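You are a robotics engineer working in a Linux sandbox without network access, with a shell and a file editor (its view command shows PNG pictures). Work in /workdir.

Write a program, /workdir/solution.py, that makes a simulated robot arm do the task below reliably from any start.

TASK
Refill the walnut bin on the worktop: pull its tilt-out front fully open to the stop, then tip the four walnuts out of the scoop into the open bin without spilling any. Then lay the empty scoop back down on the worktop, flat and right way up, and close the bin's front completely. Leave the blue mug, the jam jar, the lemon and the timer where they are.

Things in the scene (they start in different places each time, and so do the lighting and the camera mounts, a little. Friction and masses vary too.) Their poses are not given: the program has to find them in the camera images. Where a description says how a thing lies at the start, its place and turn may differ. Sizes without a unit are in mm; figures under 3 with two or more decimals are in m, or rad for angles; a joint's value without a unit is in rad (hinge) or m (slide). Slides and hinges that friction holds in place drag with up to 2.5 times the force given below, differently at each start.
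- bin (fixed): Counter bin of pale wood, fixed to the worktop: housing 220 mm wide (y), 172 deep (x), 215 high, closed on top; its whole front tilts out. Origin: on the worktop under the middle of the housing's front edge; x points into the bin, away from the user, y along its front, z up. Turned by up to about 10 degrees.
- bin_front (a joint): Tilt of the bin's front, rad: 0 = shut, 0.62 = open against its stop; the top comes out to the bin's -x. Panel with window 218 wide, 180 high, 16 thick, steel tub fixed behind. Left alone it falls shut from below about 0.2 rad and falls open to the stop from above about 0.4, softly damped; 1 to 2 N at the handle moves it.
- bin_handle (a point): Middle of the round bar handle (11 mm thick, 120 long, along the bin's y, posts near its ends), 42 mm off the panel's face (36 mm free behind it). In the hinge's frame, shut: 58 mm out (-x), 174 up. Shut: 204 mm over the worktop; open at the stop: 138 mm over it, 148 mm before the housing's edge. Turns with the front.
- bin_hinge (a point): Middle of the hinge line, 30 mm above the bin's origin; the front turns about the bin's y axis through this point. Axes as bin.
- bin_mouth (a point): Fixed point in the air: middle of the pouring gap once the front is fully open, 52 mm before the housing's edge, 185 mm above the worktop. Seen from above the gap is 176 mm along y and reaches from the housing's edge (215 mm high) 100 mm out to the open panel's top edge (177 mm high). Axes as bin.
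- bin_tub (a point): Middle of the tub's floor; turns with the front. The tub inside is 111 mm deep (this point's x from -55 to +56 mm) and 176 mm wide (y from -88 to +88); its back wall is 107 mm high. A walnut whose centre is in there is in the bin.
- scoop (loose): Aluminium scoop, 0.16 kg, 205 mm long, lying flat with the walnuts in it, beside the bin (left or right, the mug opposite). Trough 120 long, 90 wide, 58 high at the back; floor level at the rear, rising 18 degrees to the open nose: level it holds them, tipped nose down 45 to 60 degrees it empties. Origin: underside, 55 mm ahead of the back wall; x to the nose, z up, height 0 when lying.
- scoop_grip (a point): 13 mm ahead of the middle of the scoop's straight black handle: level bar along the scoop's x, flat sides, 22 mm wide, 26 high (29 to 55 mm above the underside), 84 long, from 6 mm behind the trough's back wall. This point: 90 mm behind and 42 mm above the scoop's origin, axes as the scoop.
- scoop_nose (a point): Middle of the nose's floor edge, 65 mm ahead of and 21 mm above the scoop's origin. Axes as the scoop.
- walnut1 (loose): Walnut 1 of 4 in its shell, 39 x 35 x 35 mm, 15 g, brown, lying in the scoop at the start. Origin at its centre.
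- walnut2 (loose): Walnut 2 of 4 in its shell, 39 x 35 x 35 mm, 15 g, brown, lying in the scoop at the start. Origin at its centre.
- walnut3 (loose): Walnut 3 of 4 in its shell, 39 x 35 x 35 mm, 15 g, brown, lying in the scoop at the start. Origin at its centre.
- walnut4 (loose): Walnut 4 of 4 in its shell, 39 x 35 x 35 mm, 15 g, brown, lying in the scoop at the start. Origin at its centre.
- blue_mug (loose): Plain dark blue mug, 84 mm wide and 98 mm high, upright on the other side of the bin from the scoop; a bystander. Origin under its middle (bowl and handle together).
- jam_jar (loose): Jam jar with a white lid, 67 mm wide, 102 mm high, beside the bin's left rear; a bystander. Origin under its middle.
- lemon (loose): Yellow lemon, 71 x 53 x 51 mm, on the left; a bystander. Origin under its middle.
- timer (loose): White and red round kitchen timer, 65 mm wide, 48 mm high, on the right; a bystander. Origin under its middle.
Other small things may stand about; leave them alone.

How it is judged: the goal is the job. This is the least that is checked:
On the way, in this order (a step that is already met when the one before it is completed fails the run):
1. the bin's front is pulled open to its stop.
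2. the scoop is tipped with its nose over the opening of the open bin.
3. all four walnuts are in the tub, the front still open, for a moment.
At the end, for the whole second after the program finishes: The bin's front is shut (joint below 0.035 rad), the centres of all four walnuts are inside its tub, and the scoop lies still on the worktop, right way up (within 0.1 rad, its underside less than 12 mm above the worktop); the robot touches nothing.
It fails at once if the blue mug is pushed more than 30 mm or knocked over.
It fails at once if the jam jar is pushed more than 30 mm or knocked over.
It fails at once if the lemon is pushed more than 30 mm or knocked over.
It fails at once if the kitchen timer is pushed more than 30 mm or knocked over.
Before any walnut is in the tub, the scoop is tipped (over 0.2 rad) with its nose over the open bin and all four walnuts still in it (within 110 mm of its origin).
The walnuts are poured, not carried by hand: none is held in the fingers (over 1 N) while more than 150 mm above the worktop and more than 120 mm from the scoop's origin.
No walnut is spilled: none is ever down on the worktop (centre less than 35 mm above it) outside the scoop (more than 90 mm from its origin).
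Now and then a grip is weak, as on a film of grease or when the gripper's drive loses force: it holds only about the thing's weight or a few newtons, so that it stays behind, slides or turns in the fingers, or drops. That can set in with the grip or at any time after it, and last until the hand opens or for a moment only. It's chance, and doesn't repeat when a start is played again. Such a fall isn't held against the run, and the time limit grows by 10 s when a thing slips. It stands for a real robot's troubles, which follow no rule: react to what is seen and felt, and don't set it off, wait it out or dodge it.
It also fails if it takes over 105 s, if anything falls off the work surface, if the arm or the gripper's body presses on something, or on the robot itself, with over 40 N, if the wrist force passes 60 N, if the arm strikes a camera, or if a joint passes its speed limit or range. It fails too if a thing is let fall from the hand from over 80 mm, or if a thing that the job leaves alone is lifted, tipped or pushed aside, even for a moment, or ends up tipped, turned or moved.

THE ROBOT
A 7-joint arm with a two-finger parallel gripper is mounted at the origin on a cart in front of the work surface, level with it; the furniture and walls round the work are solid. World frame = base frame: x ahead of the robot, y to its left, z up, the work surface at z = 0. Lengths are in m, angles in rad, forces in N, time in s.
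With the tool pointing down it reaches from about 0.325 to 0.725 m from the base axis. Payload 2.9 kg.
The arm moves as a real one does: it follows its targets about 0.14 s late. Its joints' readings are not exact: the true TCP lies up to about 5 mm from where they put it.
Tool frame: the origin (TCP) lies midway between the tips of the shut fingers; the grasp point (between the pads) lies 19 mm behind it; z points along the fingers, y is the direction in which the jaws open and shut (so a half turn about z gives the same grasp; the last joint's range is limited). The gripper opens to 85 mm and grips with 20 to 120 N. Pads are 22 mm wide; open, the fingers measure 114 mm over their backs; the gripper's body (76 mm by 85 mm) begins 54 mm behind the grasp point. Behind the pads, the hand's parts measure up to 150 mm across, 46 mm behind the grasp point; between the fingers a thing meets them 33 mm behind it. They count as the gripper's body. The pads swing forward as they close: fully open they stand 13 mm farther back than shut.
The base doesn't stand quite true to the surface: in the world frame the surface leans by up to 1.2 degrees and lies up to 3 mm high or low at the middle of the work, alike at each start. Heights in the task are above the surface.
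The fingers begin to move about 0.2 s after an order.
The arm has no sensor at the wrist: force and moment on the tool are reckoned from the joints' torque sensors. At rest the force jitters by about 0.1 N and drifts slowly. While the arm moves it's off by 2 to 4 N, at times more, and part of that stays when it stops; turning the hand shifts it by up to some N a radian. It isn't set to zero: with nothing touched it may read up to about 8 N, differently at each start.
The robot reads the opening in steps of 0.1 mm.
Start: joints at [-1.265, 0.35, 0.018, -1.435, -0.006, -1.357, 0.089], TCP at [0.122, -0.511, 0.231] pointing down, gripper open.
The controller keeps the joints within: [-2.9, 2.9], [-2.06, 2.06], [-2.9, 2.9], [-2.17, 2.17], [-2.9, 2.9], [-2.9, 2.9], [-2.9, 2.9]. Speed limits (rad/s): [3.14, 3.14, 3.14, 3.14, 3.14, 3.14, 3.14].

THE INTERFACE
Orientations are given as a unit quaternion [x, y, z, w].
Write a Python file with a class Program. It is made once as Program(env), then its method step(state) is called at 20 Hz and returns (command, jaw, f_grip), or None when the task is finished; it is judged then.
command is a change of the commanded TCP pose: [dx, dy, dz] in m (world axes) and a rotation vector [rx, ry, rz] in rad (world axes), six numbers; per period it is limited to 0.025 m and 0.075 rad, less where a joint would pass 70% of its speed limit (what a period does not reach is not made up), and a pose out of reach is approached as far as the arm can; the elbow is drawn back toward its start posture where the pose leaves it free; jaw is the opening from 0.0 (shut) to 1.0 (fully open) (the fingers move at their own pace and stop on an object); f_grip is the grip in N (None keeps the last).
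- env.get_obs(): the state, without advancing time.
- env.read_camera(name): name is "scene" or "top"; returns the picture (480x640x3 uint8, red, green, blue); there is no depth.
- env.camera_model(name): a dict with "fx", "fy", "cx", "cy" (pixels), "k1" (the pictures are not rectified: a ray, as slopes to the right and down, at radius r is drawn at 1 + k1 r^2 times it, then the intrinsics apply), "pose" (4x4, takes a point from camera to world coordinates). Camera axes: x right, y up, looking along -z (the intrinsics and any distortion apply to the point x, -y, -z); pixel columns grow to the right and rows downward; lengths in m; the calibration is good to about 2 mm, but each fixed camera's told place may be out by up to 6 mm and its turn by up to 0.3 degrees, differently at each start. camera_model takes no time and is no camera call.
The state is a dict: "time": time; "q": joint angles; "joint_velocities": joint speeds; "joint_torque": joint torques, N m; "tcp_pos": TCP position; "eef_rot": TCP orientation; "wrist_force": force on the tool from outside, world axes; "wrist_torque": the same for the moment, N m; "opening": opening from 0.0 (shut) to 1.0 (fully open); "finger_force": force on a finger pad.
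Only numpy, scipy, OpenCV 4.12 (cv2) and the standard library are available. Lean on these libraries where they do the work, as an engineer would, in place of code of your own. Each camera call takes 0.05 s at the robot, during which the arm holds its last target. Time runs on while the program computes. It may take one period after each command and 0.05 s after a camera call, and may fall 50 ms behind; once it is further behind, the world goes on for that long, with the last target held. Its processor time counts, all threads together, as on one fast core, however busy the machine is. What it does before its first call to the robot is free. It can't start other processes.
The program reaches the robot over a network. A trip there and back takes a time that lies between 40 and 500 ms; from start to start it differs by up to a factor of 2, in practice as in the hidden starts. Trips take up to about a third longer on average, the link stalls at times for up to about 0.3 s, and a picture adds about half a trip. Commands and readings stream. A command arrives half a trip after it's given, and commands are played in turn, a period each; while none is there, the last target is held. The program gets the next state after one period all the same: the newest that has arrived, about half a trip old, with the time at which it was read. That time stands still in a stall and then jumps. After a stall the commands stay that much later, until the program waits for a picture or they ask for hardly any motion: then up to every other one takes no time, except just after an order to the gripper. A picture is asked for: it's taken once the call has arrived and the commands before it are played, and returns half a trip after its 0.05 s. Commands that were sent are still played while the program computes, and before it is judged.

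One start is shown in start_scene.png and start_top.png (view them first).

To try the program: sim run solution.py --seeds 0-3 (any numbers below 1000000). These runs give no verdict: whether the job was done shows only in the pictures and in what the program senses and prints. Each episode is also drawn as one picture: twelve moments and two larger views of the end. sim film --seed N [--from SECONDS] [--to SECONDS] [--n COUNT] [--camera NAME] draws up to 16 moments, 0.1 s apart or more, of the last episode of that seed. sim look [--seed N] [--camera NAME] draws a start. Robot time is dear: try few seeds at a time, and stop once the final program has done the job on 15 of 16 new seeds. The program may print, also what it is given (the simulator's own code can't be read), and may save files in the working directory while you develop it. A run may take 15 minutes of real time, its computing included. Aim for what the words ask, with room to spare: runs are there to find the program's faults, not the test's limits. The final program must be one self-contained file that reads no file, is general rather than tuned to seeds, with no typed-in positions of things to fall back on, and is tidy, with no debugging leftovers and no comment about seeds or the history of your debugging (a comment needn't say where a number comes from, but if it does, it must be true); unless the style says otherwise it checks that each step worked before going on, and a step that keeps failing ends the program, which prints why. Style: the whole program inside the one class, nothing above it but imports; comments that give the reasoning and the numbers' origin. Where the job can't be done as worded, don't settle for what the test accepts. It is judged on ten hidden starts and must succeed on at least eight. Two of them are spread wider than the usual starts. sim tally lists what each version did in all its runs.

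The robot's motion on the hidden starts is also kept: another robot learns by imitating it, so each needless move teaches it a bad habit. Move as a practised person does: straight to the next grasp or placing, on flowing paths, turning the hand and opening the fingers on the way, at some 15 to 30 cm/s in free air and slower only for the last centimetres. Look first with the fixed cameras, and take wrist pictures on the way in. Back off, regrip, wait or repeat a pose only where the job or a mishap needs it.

View /workdir/start_scene.png

View /workdir/start_top.png

```bash
cd /workdir; ls -la; sim --help; sim run --help; sim look --help; nproc; python3 -V
```

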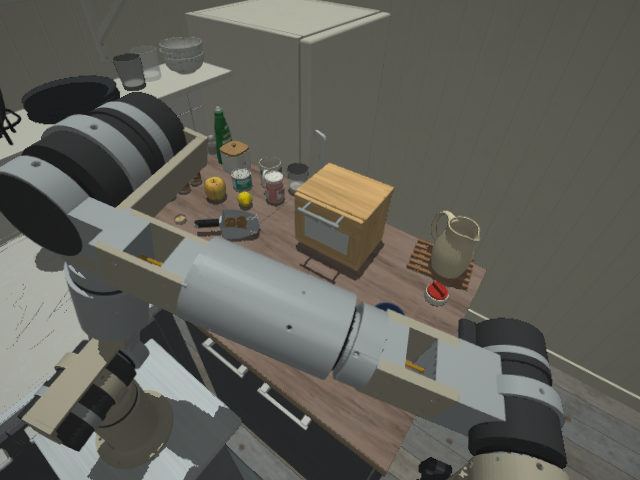

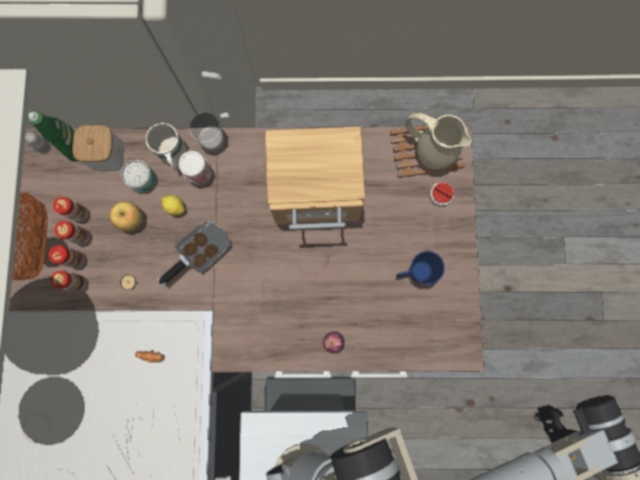

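```text
total 660
drwxr-xr-x  3 agent agent   4096 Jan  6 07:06 .
drwxr-xr-x 23 root  root    4096 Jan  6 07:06 ..
drwxr-xr-x  2 agent agent   4096 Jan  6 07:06 pics
-rw-r--r--  1 agent agent 348141 Jan  1  1970 start_scene.png
-rw-r--r--  1 agent agent 311790 Jan  1  1970 start_top.png
usage: sim [-h] {run,look,film,tally} ...

positional arguments:
  {run,look,film,tally}

options:
  -h, --help            show this help message and exit
usage: sim run [-h] [--seeds SEEDS] [--film] program

positional arguments:
  program

options:
  -h, --help     show this help message and exit
  --seeds SEEDS
  --film
usage: sim look [-h] [--seed SEED] [--camera CAMERA]

options:
  -h, --help       show this help message and exit
  --seed SEED
  --camera CAMERA
4
Python 3.13.15
```

```bash
cd /workdir; ls pics; sim look --seed 1; sim look --seed 2 --camera top; sim film --help; sim tally; ls pics; python3 -c "import matplotlib, PIL"; pip list 2>/dev/null
```

```text
picture: /workdir/pics/look_1.png
picture: /workdir/pics/look_2.png
usage: sim film [-h] [--seed SEED] [--from START] [--to STOP] [--n N]
                [--camera CAMERA]

options:
  -h, --help       show this help message and exit
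  --seed SEED
  --from START
  --to STOP
  --n N
  --camera CAMERA
no runs yet
look_1.png
look_2.png
Traceback (most recent call last):
  File "<string>", line 1, in <module>
    import matplotlib, PIL
ModuleNotFoundError: No module named 'matplotlib'
```

View /workdir/pics/look_1.png

View /workdir/pics/look_2.png

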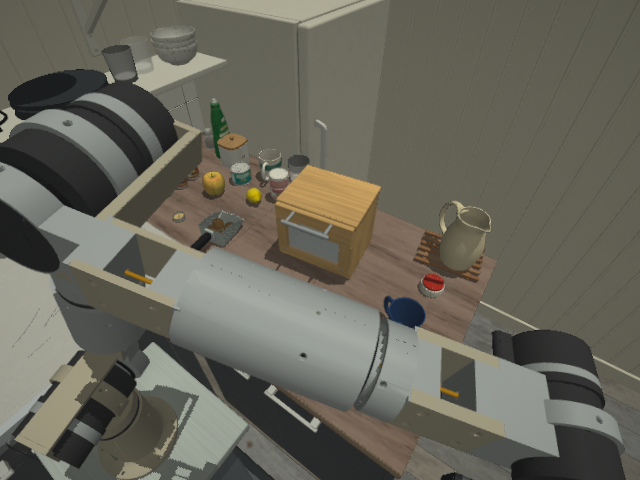

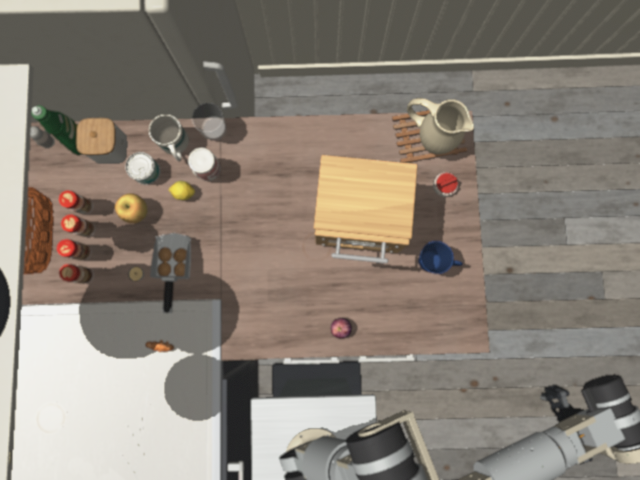

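```bash
cd /workdir; mkdir -p data; cat > probe.py <<'E'
import numpy as np, cv2, pickle, os, time
class Program:
    def __init__(s, env):
        s.env=env
    def step(s, st):
        e=s.env
        d={'st':st}
        for n in ('top','scene'):
            d[n]=e.read_camera(n); d[n+'_m']=e.camera_model(n)
        d['st2']=e.get_obs()
        k=len([f for f in os.listdir('/workdir/data') if f.startswith('p')])
        pickle.dump(d,open('/workdir/data/p%03d_%d.pkl'%(k,os.getpid()),'wb'))
        print(k,os.getpid(),st,d['top_m'],d['scene_m'],d['st2']['time'])
        return None
E
time sim run probe.py --seeds 0-1; ls data pics
for i in $(seq 3 26); do sim look --seed $i --camera top >/dev/null; done; ls pics
```

```text
seed 0: ran (1.8 s)
  peaks (forces smoothed over 0.04 s; joint_speed as a share of its limit): {'wrist_N': 0.39, 'joint_speed': 0.0}
  printed:
    1 931 {'time': 0.0, 'q': array([-1.26084555,  0.34982019,  0.02240107, -1.44130182, -0.00602639,
           -1.35571718,  0.09085017]), 'joint_velocities': array([-0.00521624, -0.00162573, -0.0026787 ,  0.00022927, -0.00024453,
            0.00057138,  0.00043087]), 'joint_torque': array([ -1.59869135, -36.56971431,  -2.13415716,  13.31131762,
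            -2.68109451,   0.16411746,   0.08590606]), 'tcp_pos': array([ 0.1258925 , -0.50775547,  0.22852804]), 'eef_rot': array([ 0.78712835, -0.61678319, -0.00167904, -0.00215463]), 'wrist_force': array([ 1.34579443,  1.22881393, -1.97164796]), 'wrist_torque': array([ 0.2082132 , -0.13712363,  0.05592247]), 'finger_force': 0.0, 'opening': 0.9995316159250586} {'fx': 548.0894709137202, 'fy': 548.0894709137202, 'cx': 318.23398523442944, 'cy': 233.80534065020012, 'k1': 0.02648977236677662, 'pose': array([[ 0.00256503,  0.98599708, -0.16674286,  0.35248648],
           [-0.99998048,  0.00347917,  0.00519041, -0.0045676 ],
           [ 0.00569786,  0.16672629,  0.98598675,  1.43474895],
           [ 0.        ,  0.        ,  0.        ,  1.        ]])} {'fx': 349.41252321690314, 'fy': 349.41252321690314, 'cx': 312.2005149468681, 'cy': 230.17641586318956, 'k1': -0.03685921753225979, 'pose': array([[ 0.57123338,  0.58205995, -0.57870427,  0.01637073],
           [-0.82068061,  0.39364806, -0.41415521, -0.4196552 ],
           [-0.01325735,  0.71151066,  0.70255023,  0.77707702],
           [ 0.        ,  0.        ,  0.        ,  1.        ]])} 0.4333
seed 1: ran (1.82 s)
  peaks (forces smoothed over 0.04 s; joint_speed as a share of its limit): {'wrist_N': 0.39, 'joint_speed': 0.0}
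  printed:
    0 932 {'time': 0.0, 'q': array([-1.26084042,  0.34982488,  0.02239393, -1.44130691, -0.00602495,
           -1.35570363,  0.09084004]), 'joint_velocities': array([-5.08947108e-03, -1.30379056e-03, -1.02480821e-03,  9.79203764e-04,
           -1.35709925e-04, -8.66310624e-05,  6.79229444e-04]), 'joint_torque': array([-3.22936063e-01, -3.60969707e+01, -1.12470325e+00,  1.20337218e+01,
           -2.01866882e+00, -3.62532906e-01,  1.92177458e-02]), 'tcp_pos': array([ 0.12589271, -0.50775718,  0.22852383]), 'eef_rot': array([ 0.78713089, -0.61677995, -0.00167772, -0.00215325]), 'wrist_force': array([-0.19213624, -2.13955912, -0.53453626]), 'wrist_torque': array([-0.00964283, -0.00315501, -0.0051404 ]), 'finger_force': 0.0, 'opening': 0.9995316159250586} {'fx': 548.0894709137202, 'fy': 548.0894709137202, 'cx': 318.23398523442944, 'cy': 233.80534065020012, 'k1': 0.02648977236677662, 'pose': array([[-0.01925072,  0.98961519, -0.14244715,  0.3523283 ],
           [-0.99978701, -0.01799362,  0.01010799, -0.01527397],
           [ 0.00743988,  0.14261139,  0.9897508 ,  1.4303002 ],
           [ 0.        ,  0.        ,  0.        ,  1.        ]])} {'fx': 349.41252321690314, 'fy': 349.41252321690314, 'cx': 312.2005149468681, 'cy': 230.17641586318956, 'k1': -0.03685921753225979, 'pose': array([[ 0.58118245,  0.56124281, -0.58926519,  0.03250137],
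           [-0.8137349 ,  0.40784409, -0.41412404, -0.40126063],
           [ 0.00790419,  0.72018728,  0.69373468,  0.77991837],
           [ 0.        ,  0.        ,  0.        ,  1.        ]])} 0.45
2 run
data:
p000_932.pkl
p001_931.pkl

pics:
look_1.png
look_2.png
look_1.png
look_10.png
look_11.png
look_12.png
look_13.png
look_14.png
look_15.png
look_16.png
look_17.png
look_18.png
look_19.png
look_2.png
look_20.png
look_21.png
look_22.png
look_23.png
look_24.png
look_25.png
look_26.png
look_3.png
look_4.png
look_5.png
look_6.png
look_7.png
look_8.png
look_9.png

real	0m14.539s
user	0m0.045s
sys	0m0.013s
```

```bash
cd /workdir; cat > mont.py <<'E'
import cv2,numpy as np
for k,r in enumerate([range(3,15),range(15,27)]):
    im=[cv2.imread(f'pics/look_{i}.png')[70:400,40:540] for i in r]
    for a,i in zip(im,r): cv2.putText(a,str(i),(5,20),0,.7,(0,255,255),2)
    cv2.imwrite(f'm{k}.png',np.vstack([np.hstack(im[j:j+3]) for j in range(0,12,3)]))
E
python3 mont.py
```

View /workdir/m0.png

View /workdir/m1.png

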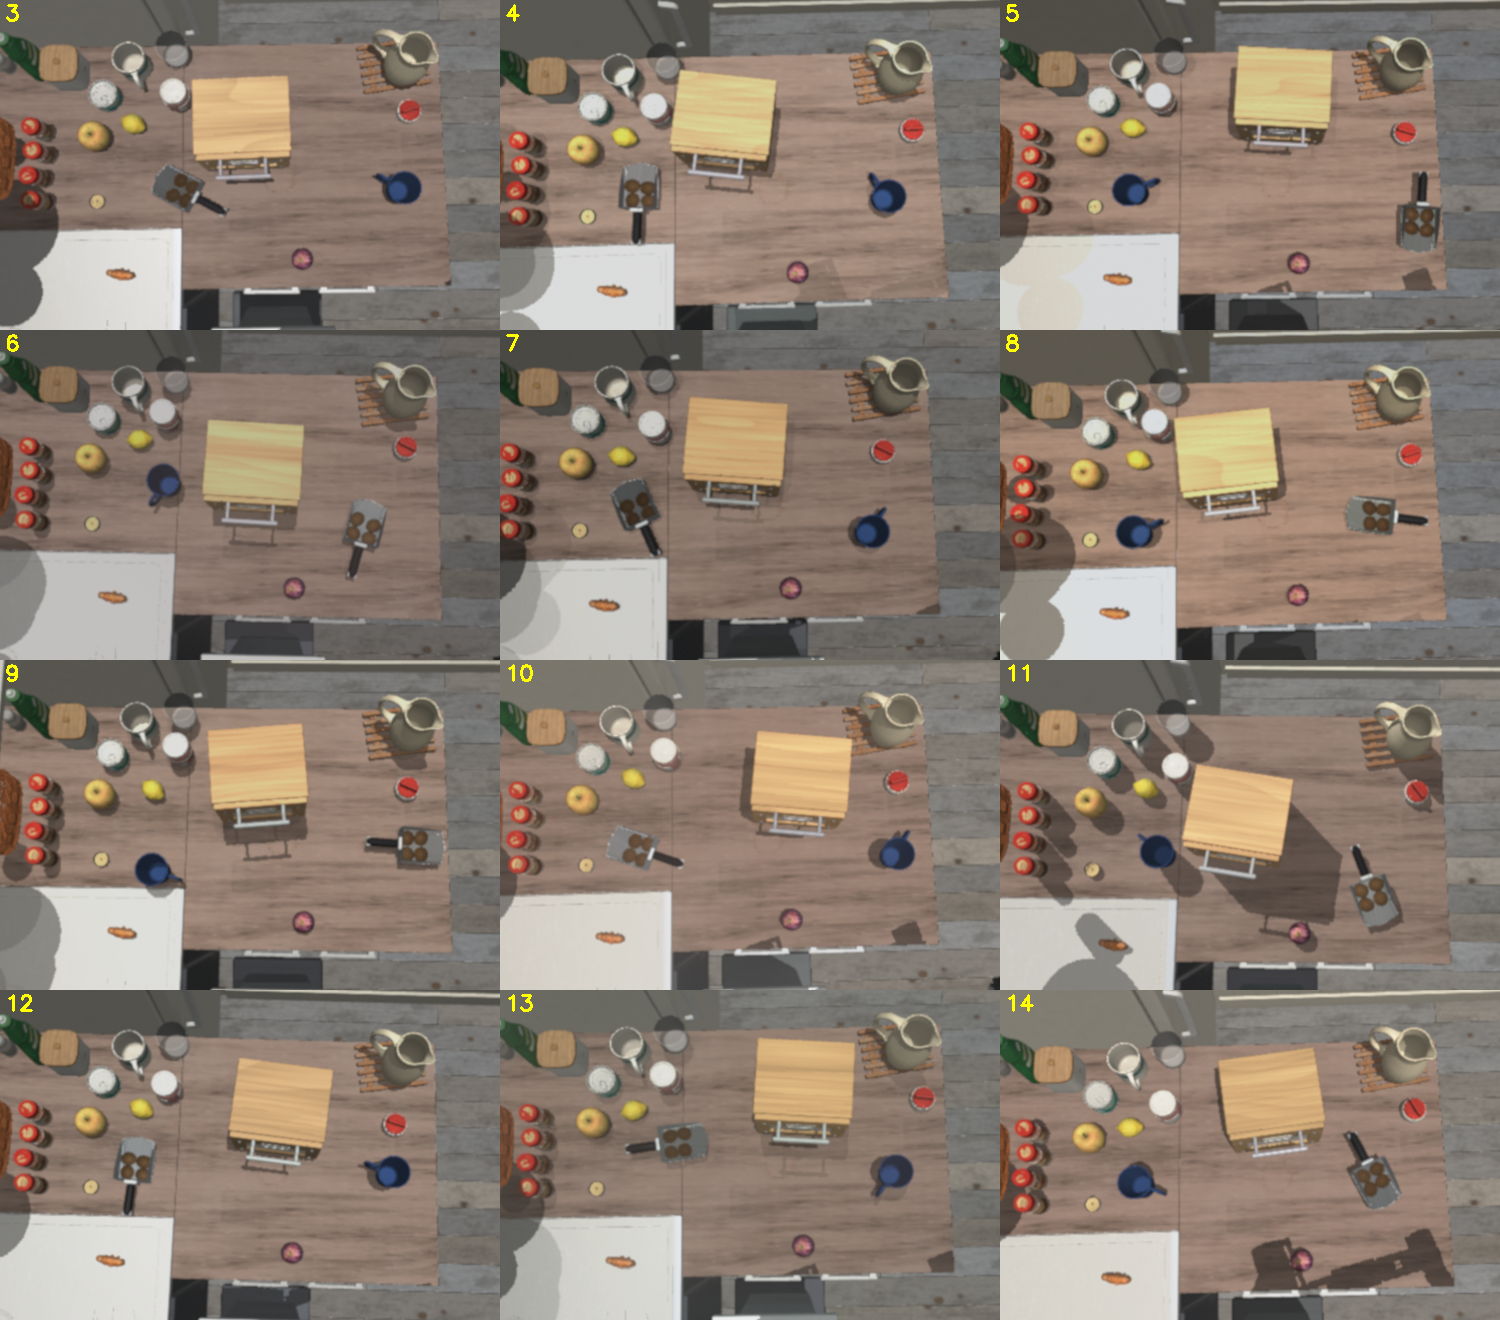

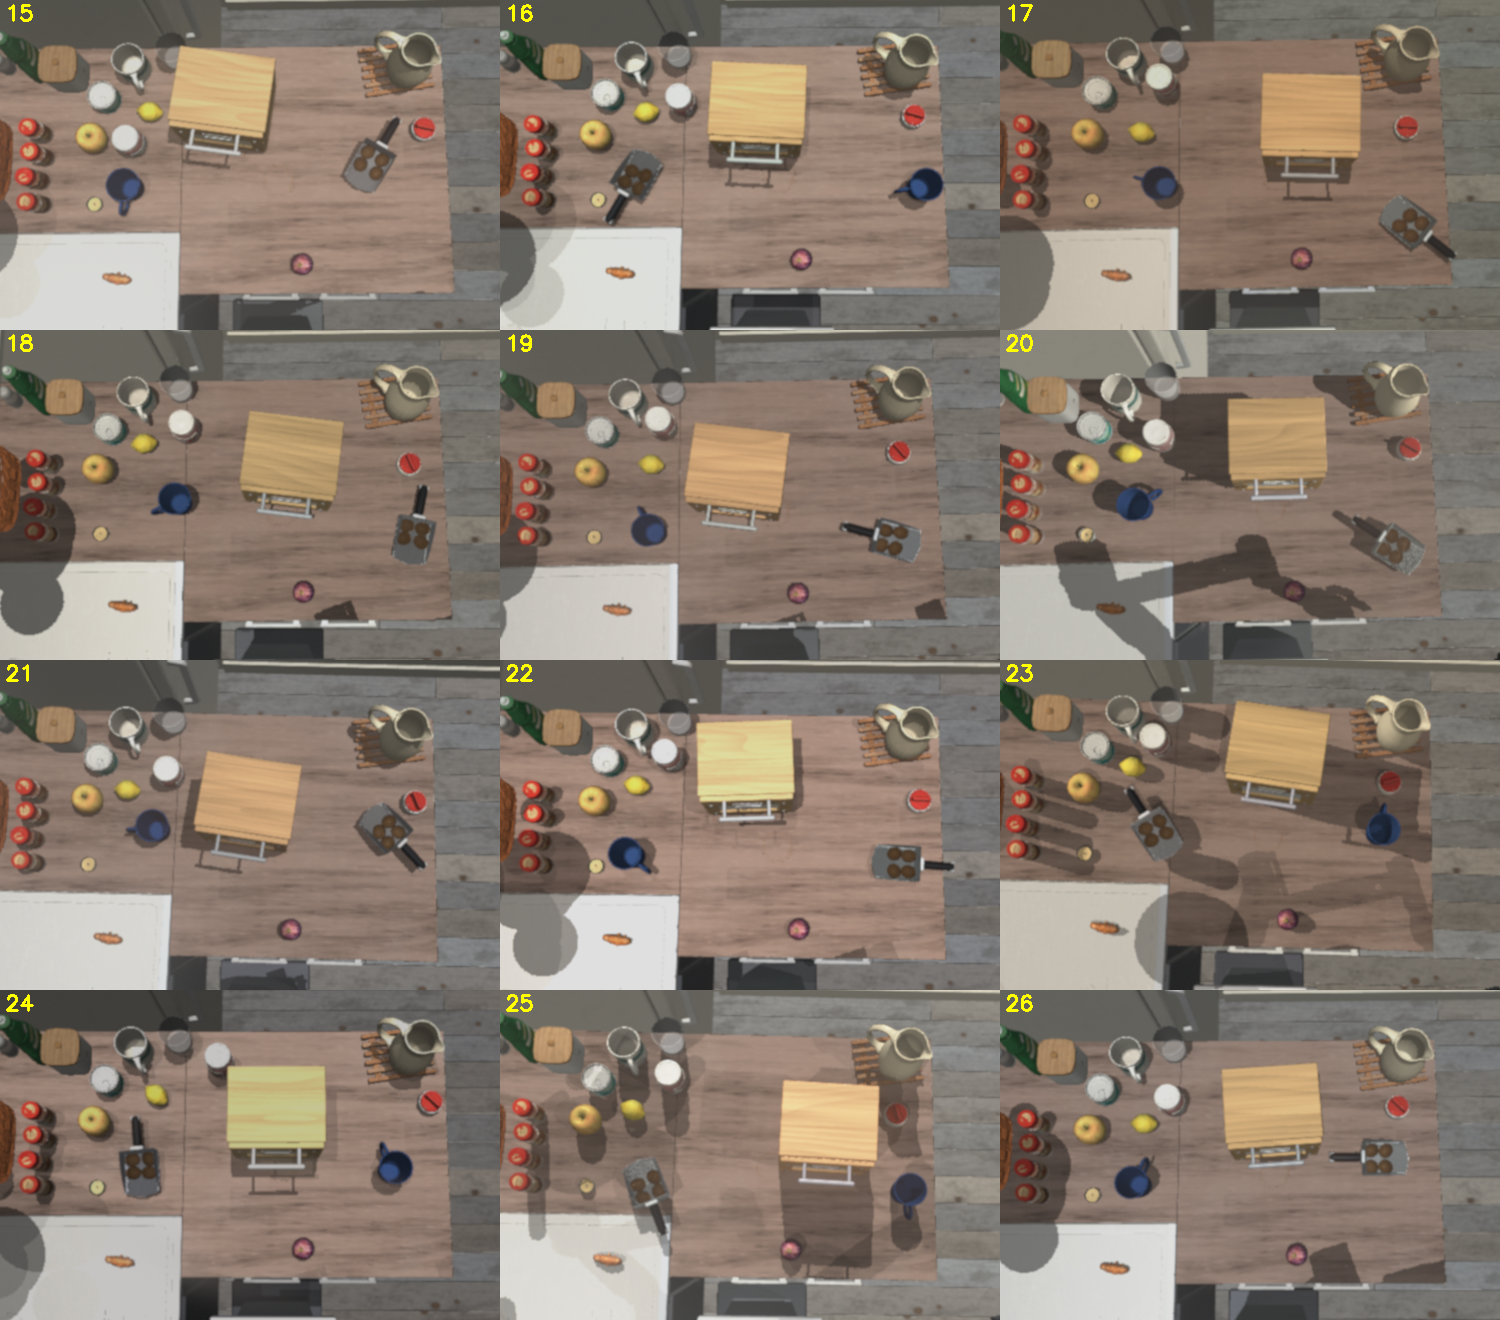

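```bash
cd /workdir; cat > util.py <<'E'
import numpy as np, cv2, pickle, glob
def proj(m,P):
    P=np.asarray(P,float);T=m['pose'];c=(P-T[:3,3])@T[:3,:3]
    x=c[...,0]/-c[...,2];y=c[...,1]/c[...,2];d=1+m['k1']*(x*x+y*y)
    return np.stack([m['fx']*x*d+m['cx'],m['fy']*y*d+m['cy']],-1)
def ortho(im,m,z,x0=.9,x1=.15,y0=.7,y1=-.55,res=.001):
    X,Y=np.meshgrid(np.arange(x0,x1,-res),np.arange(y0,y1,-res),indexing='ij')
    uv=proj(m,np.stack([X,Y,X*0+z],-1)).astype(np.float32)
    return cv2.remap(im,uv[...,0],uv[...,1],cv2.INTER_CUBIC)
E
cat > t.py <<'E'
from util import *
d=pickle.load(open('data/p000_932.pkl','rb'))
o=ortho(d['top'],d['top_m'],0)[...,::-1].copy()
for x in np.arange(.2,.9,.1): r=int((.9-x)*1000); cv2.line(o,(0,r),(1250,r),(0,255,0),1); cv2.putText(o,'%.1f'%x,(0,r),0,.5,(0,255,255))
for y in np.arange(-.5,.7,.1): r=int((.7-y)*1000); cv2.line(o,(r,0),(r,750),(0,255,0),1); cv2.putText(o,'%.1f'%y,(r,15),0,.5,(0,255,255))
z=cv2.resize(d['scene'][150:290,180:400,::-1],None,fx=4,fy=4,interpolation=cv2.INTER_CUBIC)
z=np.hstack([z,np.zeros((560,o.shape[1]-880,3),np.uint8)])
cv2.imwrite('o.png',np.vstack([o,z]))
E
python3 t.py
```

View /workdir/o.png

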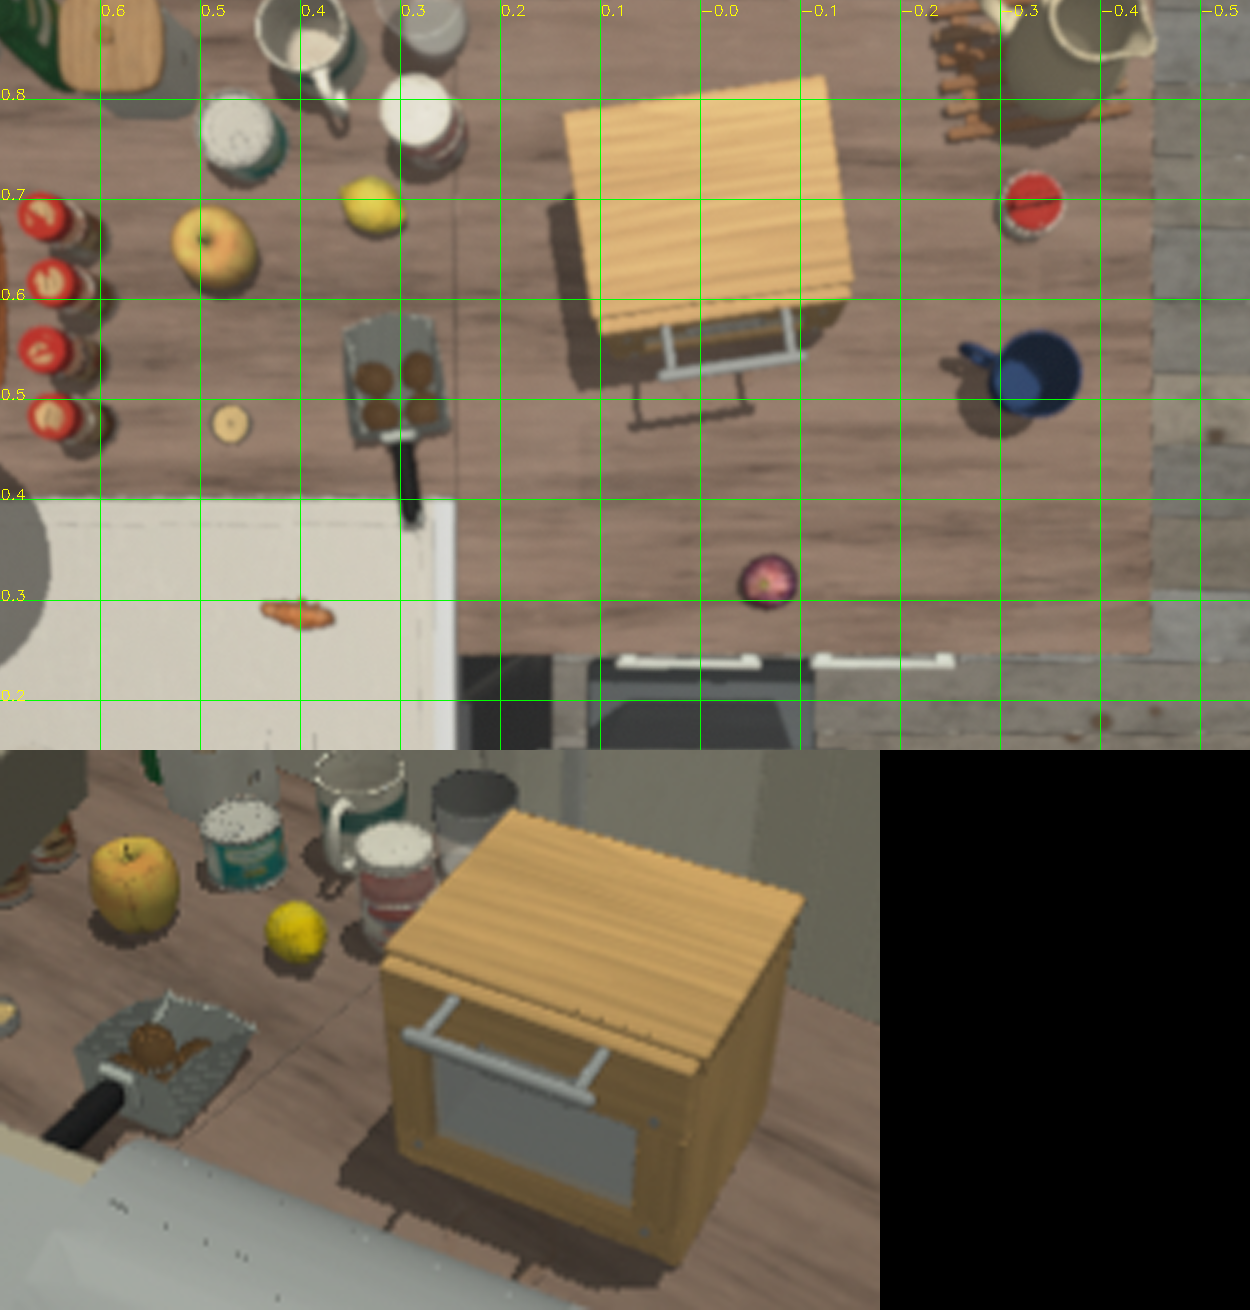

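```bash
cd /workdir; cat > cal.py <<'E'
import numpy as np, cv2, pickle, os
from scipy.spatial.transform import Rotation as R
class Program:
    def __init__(s, env):
        s.env=env; s.g=s.run(); s.log=[]; s.jaw=1.; s.pics=[]
    def step(s, st):
        s.st=st
        if not s.log: s.p=st['tcp_pos'].copy(); s.r=R.from_quat(st['eef_rot'])
        s.log.append((st,s.p.copy(),s.r.as_quat(),s.jaw))
        try: c=next(s.g)
        except StopIteration:
            pickle.dump((s.log,s.pics),open('/workdir/data/cal.pkl','wb')); return None
        return c,s.jaw,40.
    def to(s,p,r):
        c=np.r_[p-s.p,(r*s.r.inv()).as_rotvec()]; s.p=p; s.r=r; return c
    def move(s,p,r,T):
        p0,r0=s.p,s.r; v=(r*r0.inv()).as_rotvec(); n=int(T*20)
        for i in range(1,n+1):
            u=i/n;u=u*u*(3-2*u)
            yield s.to(p0+(np.array(p)-p0)*u,R.from_rotvec(v*u)*r0)
    def hold(s,T):
        for i in range(int(T*20)): yield np.zeros(6)
    def pic(s):
        s.pics.append(dict(st=s.st,**{n:s.env.read_camera(n) for n in('top','scene')},**{n+'_m':s.env.camera_model(n) for n in('top','scene')}))
    def touch(s,x,y,r):
        yield from s.move([x,y,.12],r,2)
        yield from s.move([x,y,.025],r,1)
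        yield from s.hold(.4); 
        for i in range(12): yield s.to(s.p-[0,0,.0004],s.r)
        f0=s.st['wrist_force'][2]
        while s.st['wrist_force'][2]-f0<6 and s.p[2]>-.02: yield s.to(s.p-[0,0,.0004],s.r)
        print('touch',s.st['time'],s.st['tcp_pos'],s.p,s.st['wrist_force'],f0)
        yield from s.move(s.p+[0,0,.003],r,.2)
        yield from s.hold(.3); s.pic()
        yield from s.move([x,y,.12],r,.8)
    def run(s):
        D=lambda yaw,pit=0,rol=0: R.from_euler('xyz',[rol,pit,0])*R.from_euler('z',yaw)*R.from_euler('x',np.pi)
        s.jaw=0
        yield from s.move([.36,-.38,.25],D(-.8),2)
        yield from s.touch(.36,-.36,D(-.5))
        yield from s.move([.45,-.2,.2],D(0),1.2)
        yield from s.touch(.66,-.22,D(1.57-.6)) if False else s.touch(.47,-.19,D(0))
        yield from s.touch(.40,.17,D(0))
        yield from s.move([.5,.2,.2],D(0),1.2)
        yield from s.touch(.62,.21,D(1.3))
        yield from s.move([.5,.2,.35],D(1.3),1.5)
        s.jaw=1
        yield from s.move([.45,0,.35],D(0,0,.5),2)
        yield from s.move([.55,0,.35],D(0.5,-.7,-.4),2)
        yield from s.move([.45,-.1,.33],D(-1,.5,0),3)
        yield from s.move([.45,-.1,.25],D(-1.57,0,0),1.5)
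        yield from s.hold(.5); s.pic()
        s.jaw=.3
        yield from s.hold(1); s.pic()
E
time sim run cal.py --seeds 1; ls pics | grep -v look
```

```text
seed 1: ran (54.0 s, 0.05 s of it while the program computed)
  peaks (forces smoothed over 0.04 s; joint_speed as a share of its limit): {'wrist_N': 26.32, 'joint_speed': 0.33}
  printed:
    touch 9.0333 [ 0.35625371 -0.36284246  0.00089824] [ 0.36   -0.36   -0.0046] [1.39421937 2.15004581 8.14845389] 0.7375216245118627
    touch 19.0583 [ 0.46621941 -0.19284616  0.00187388] [ 0.47   -0.19   -0.0038] [1.42983129 2.61216305 8.98649117] 0.6886525030499551
    touch 28.2833 [ 0.39725232  0.16773698 -0.00083263] [ 0.4    0.17  -0.007] [ 1.42029751  4.11275367 12.5407143 ] 1.1047385500233704
    touch 38.2083 [0.61664246 0.20730068 0.00332465] [ 0.62   0.21  -0.003] [-2.84859818  6.33539017  7.80462597] 1.0395320647546114
seed 1 drawn, picture: /workdir/pics/film_3_1.png
1 run
film_3_1.png

real	2m30.343s
user	0m0.049s
sys	0m0.014s
```

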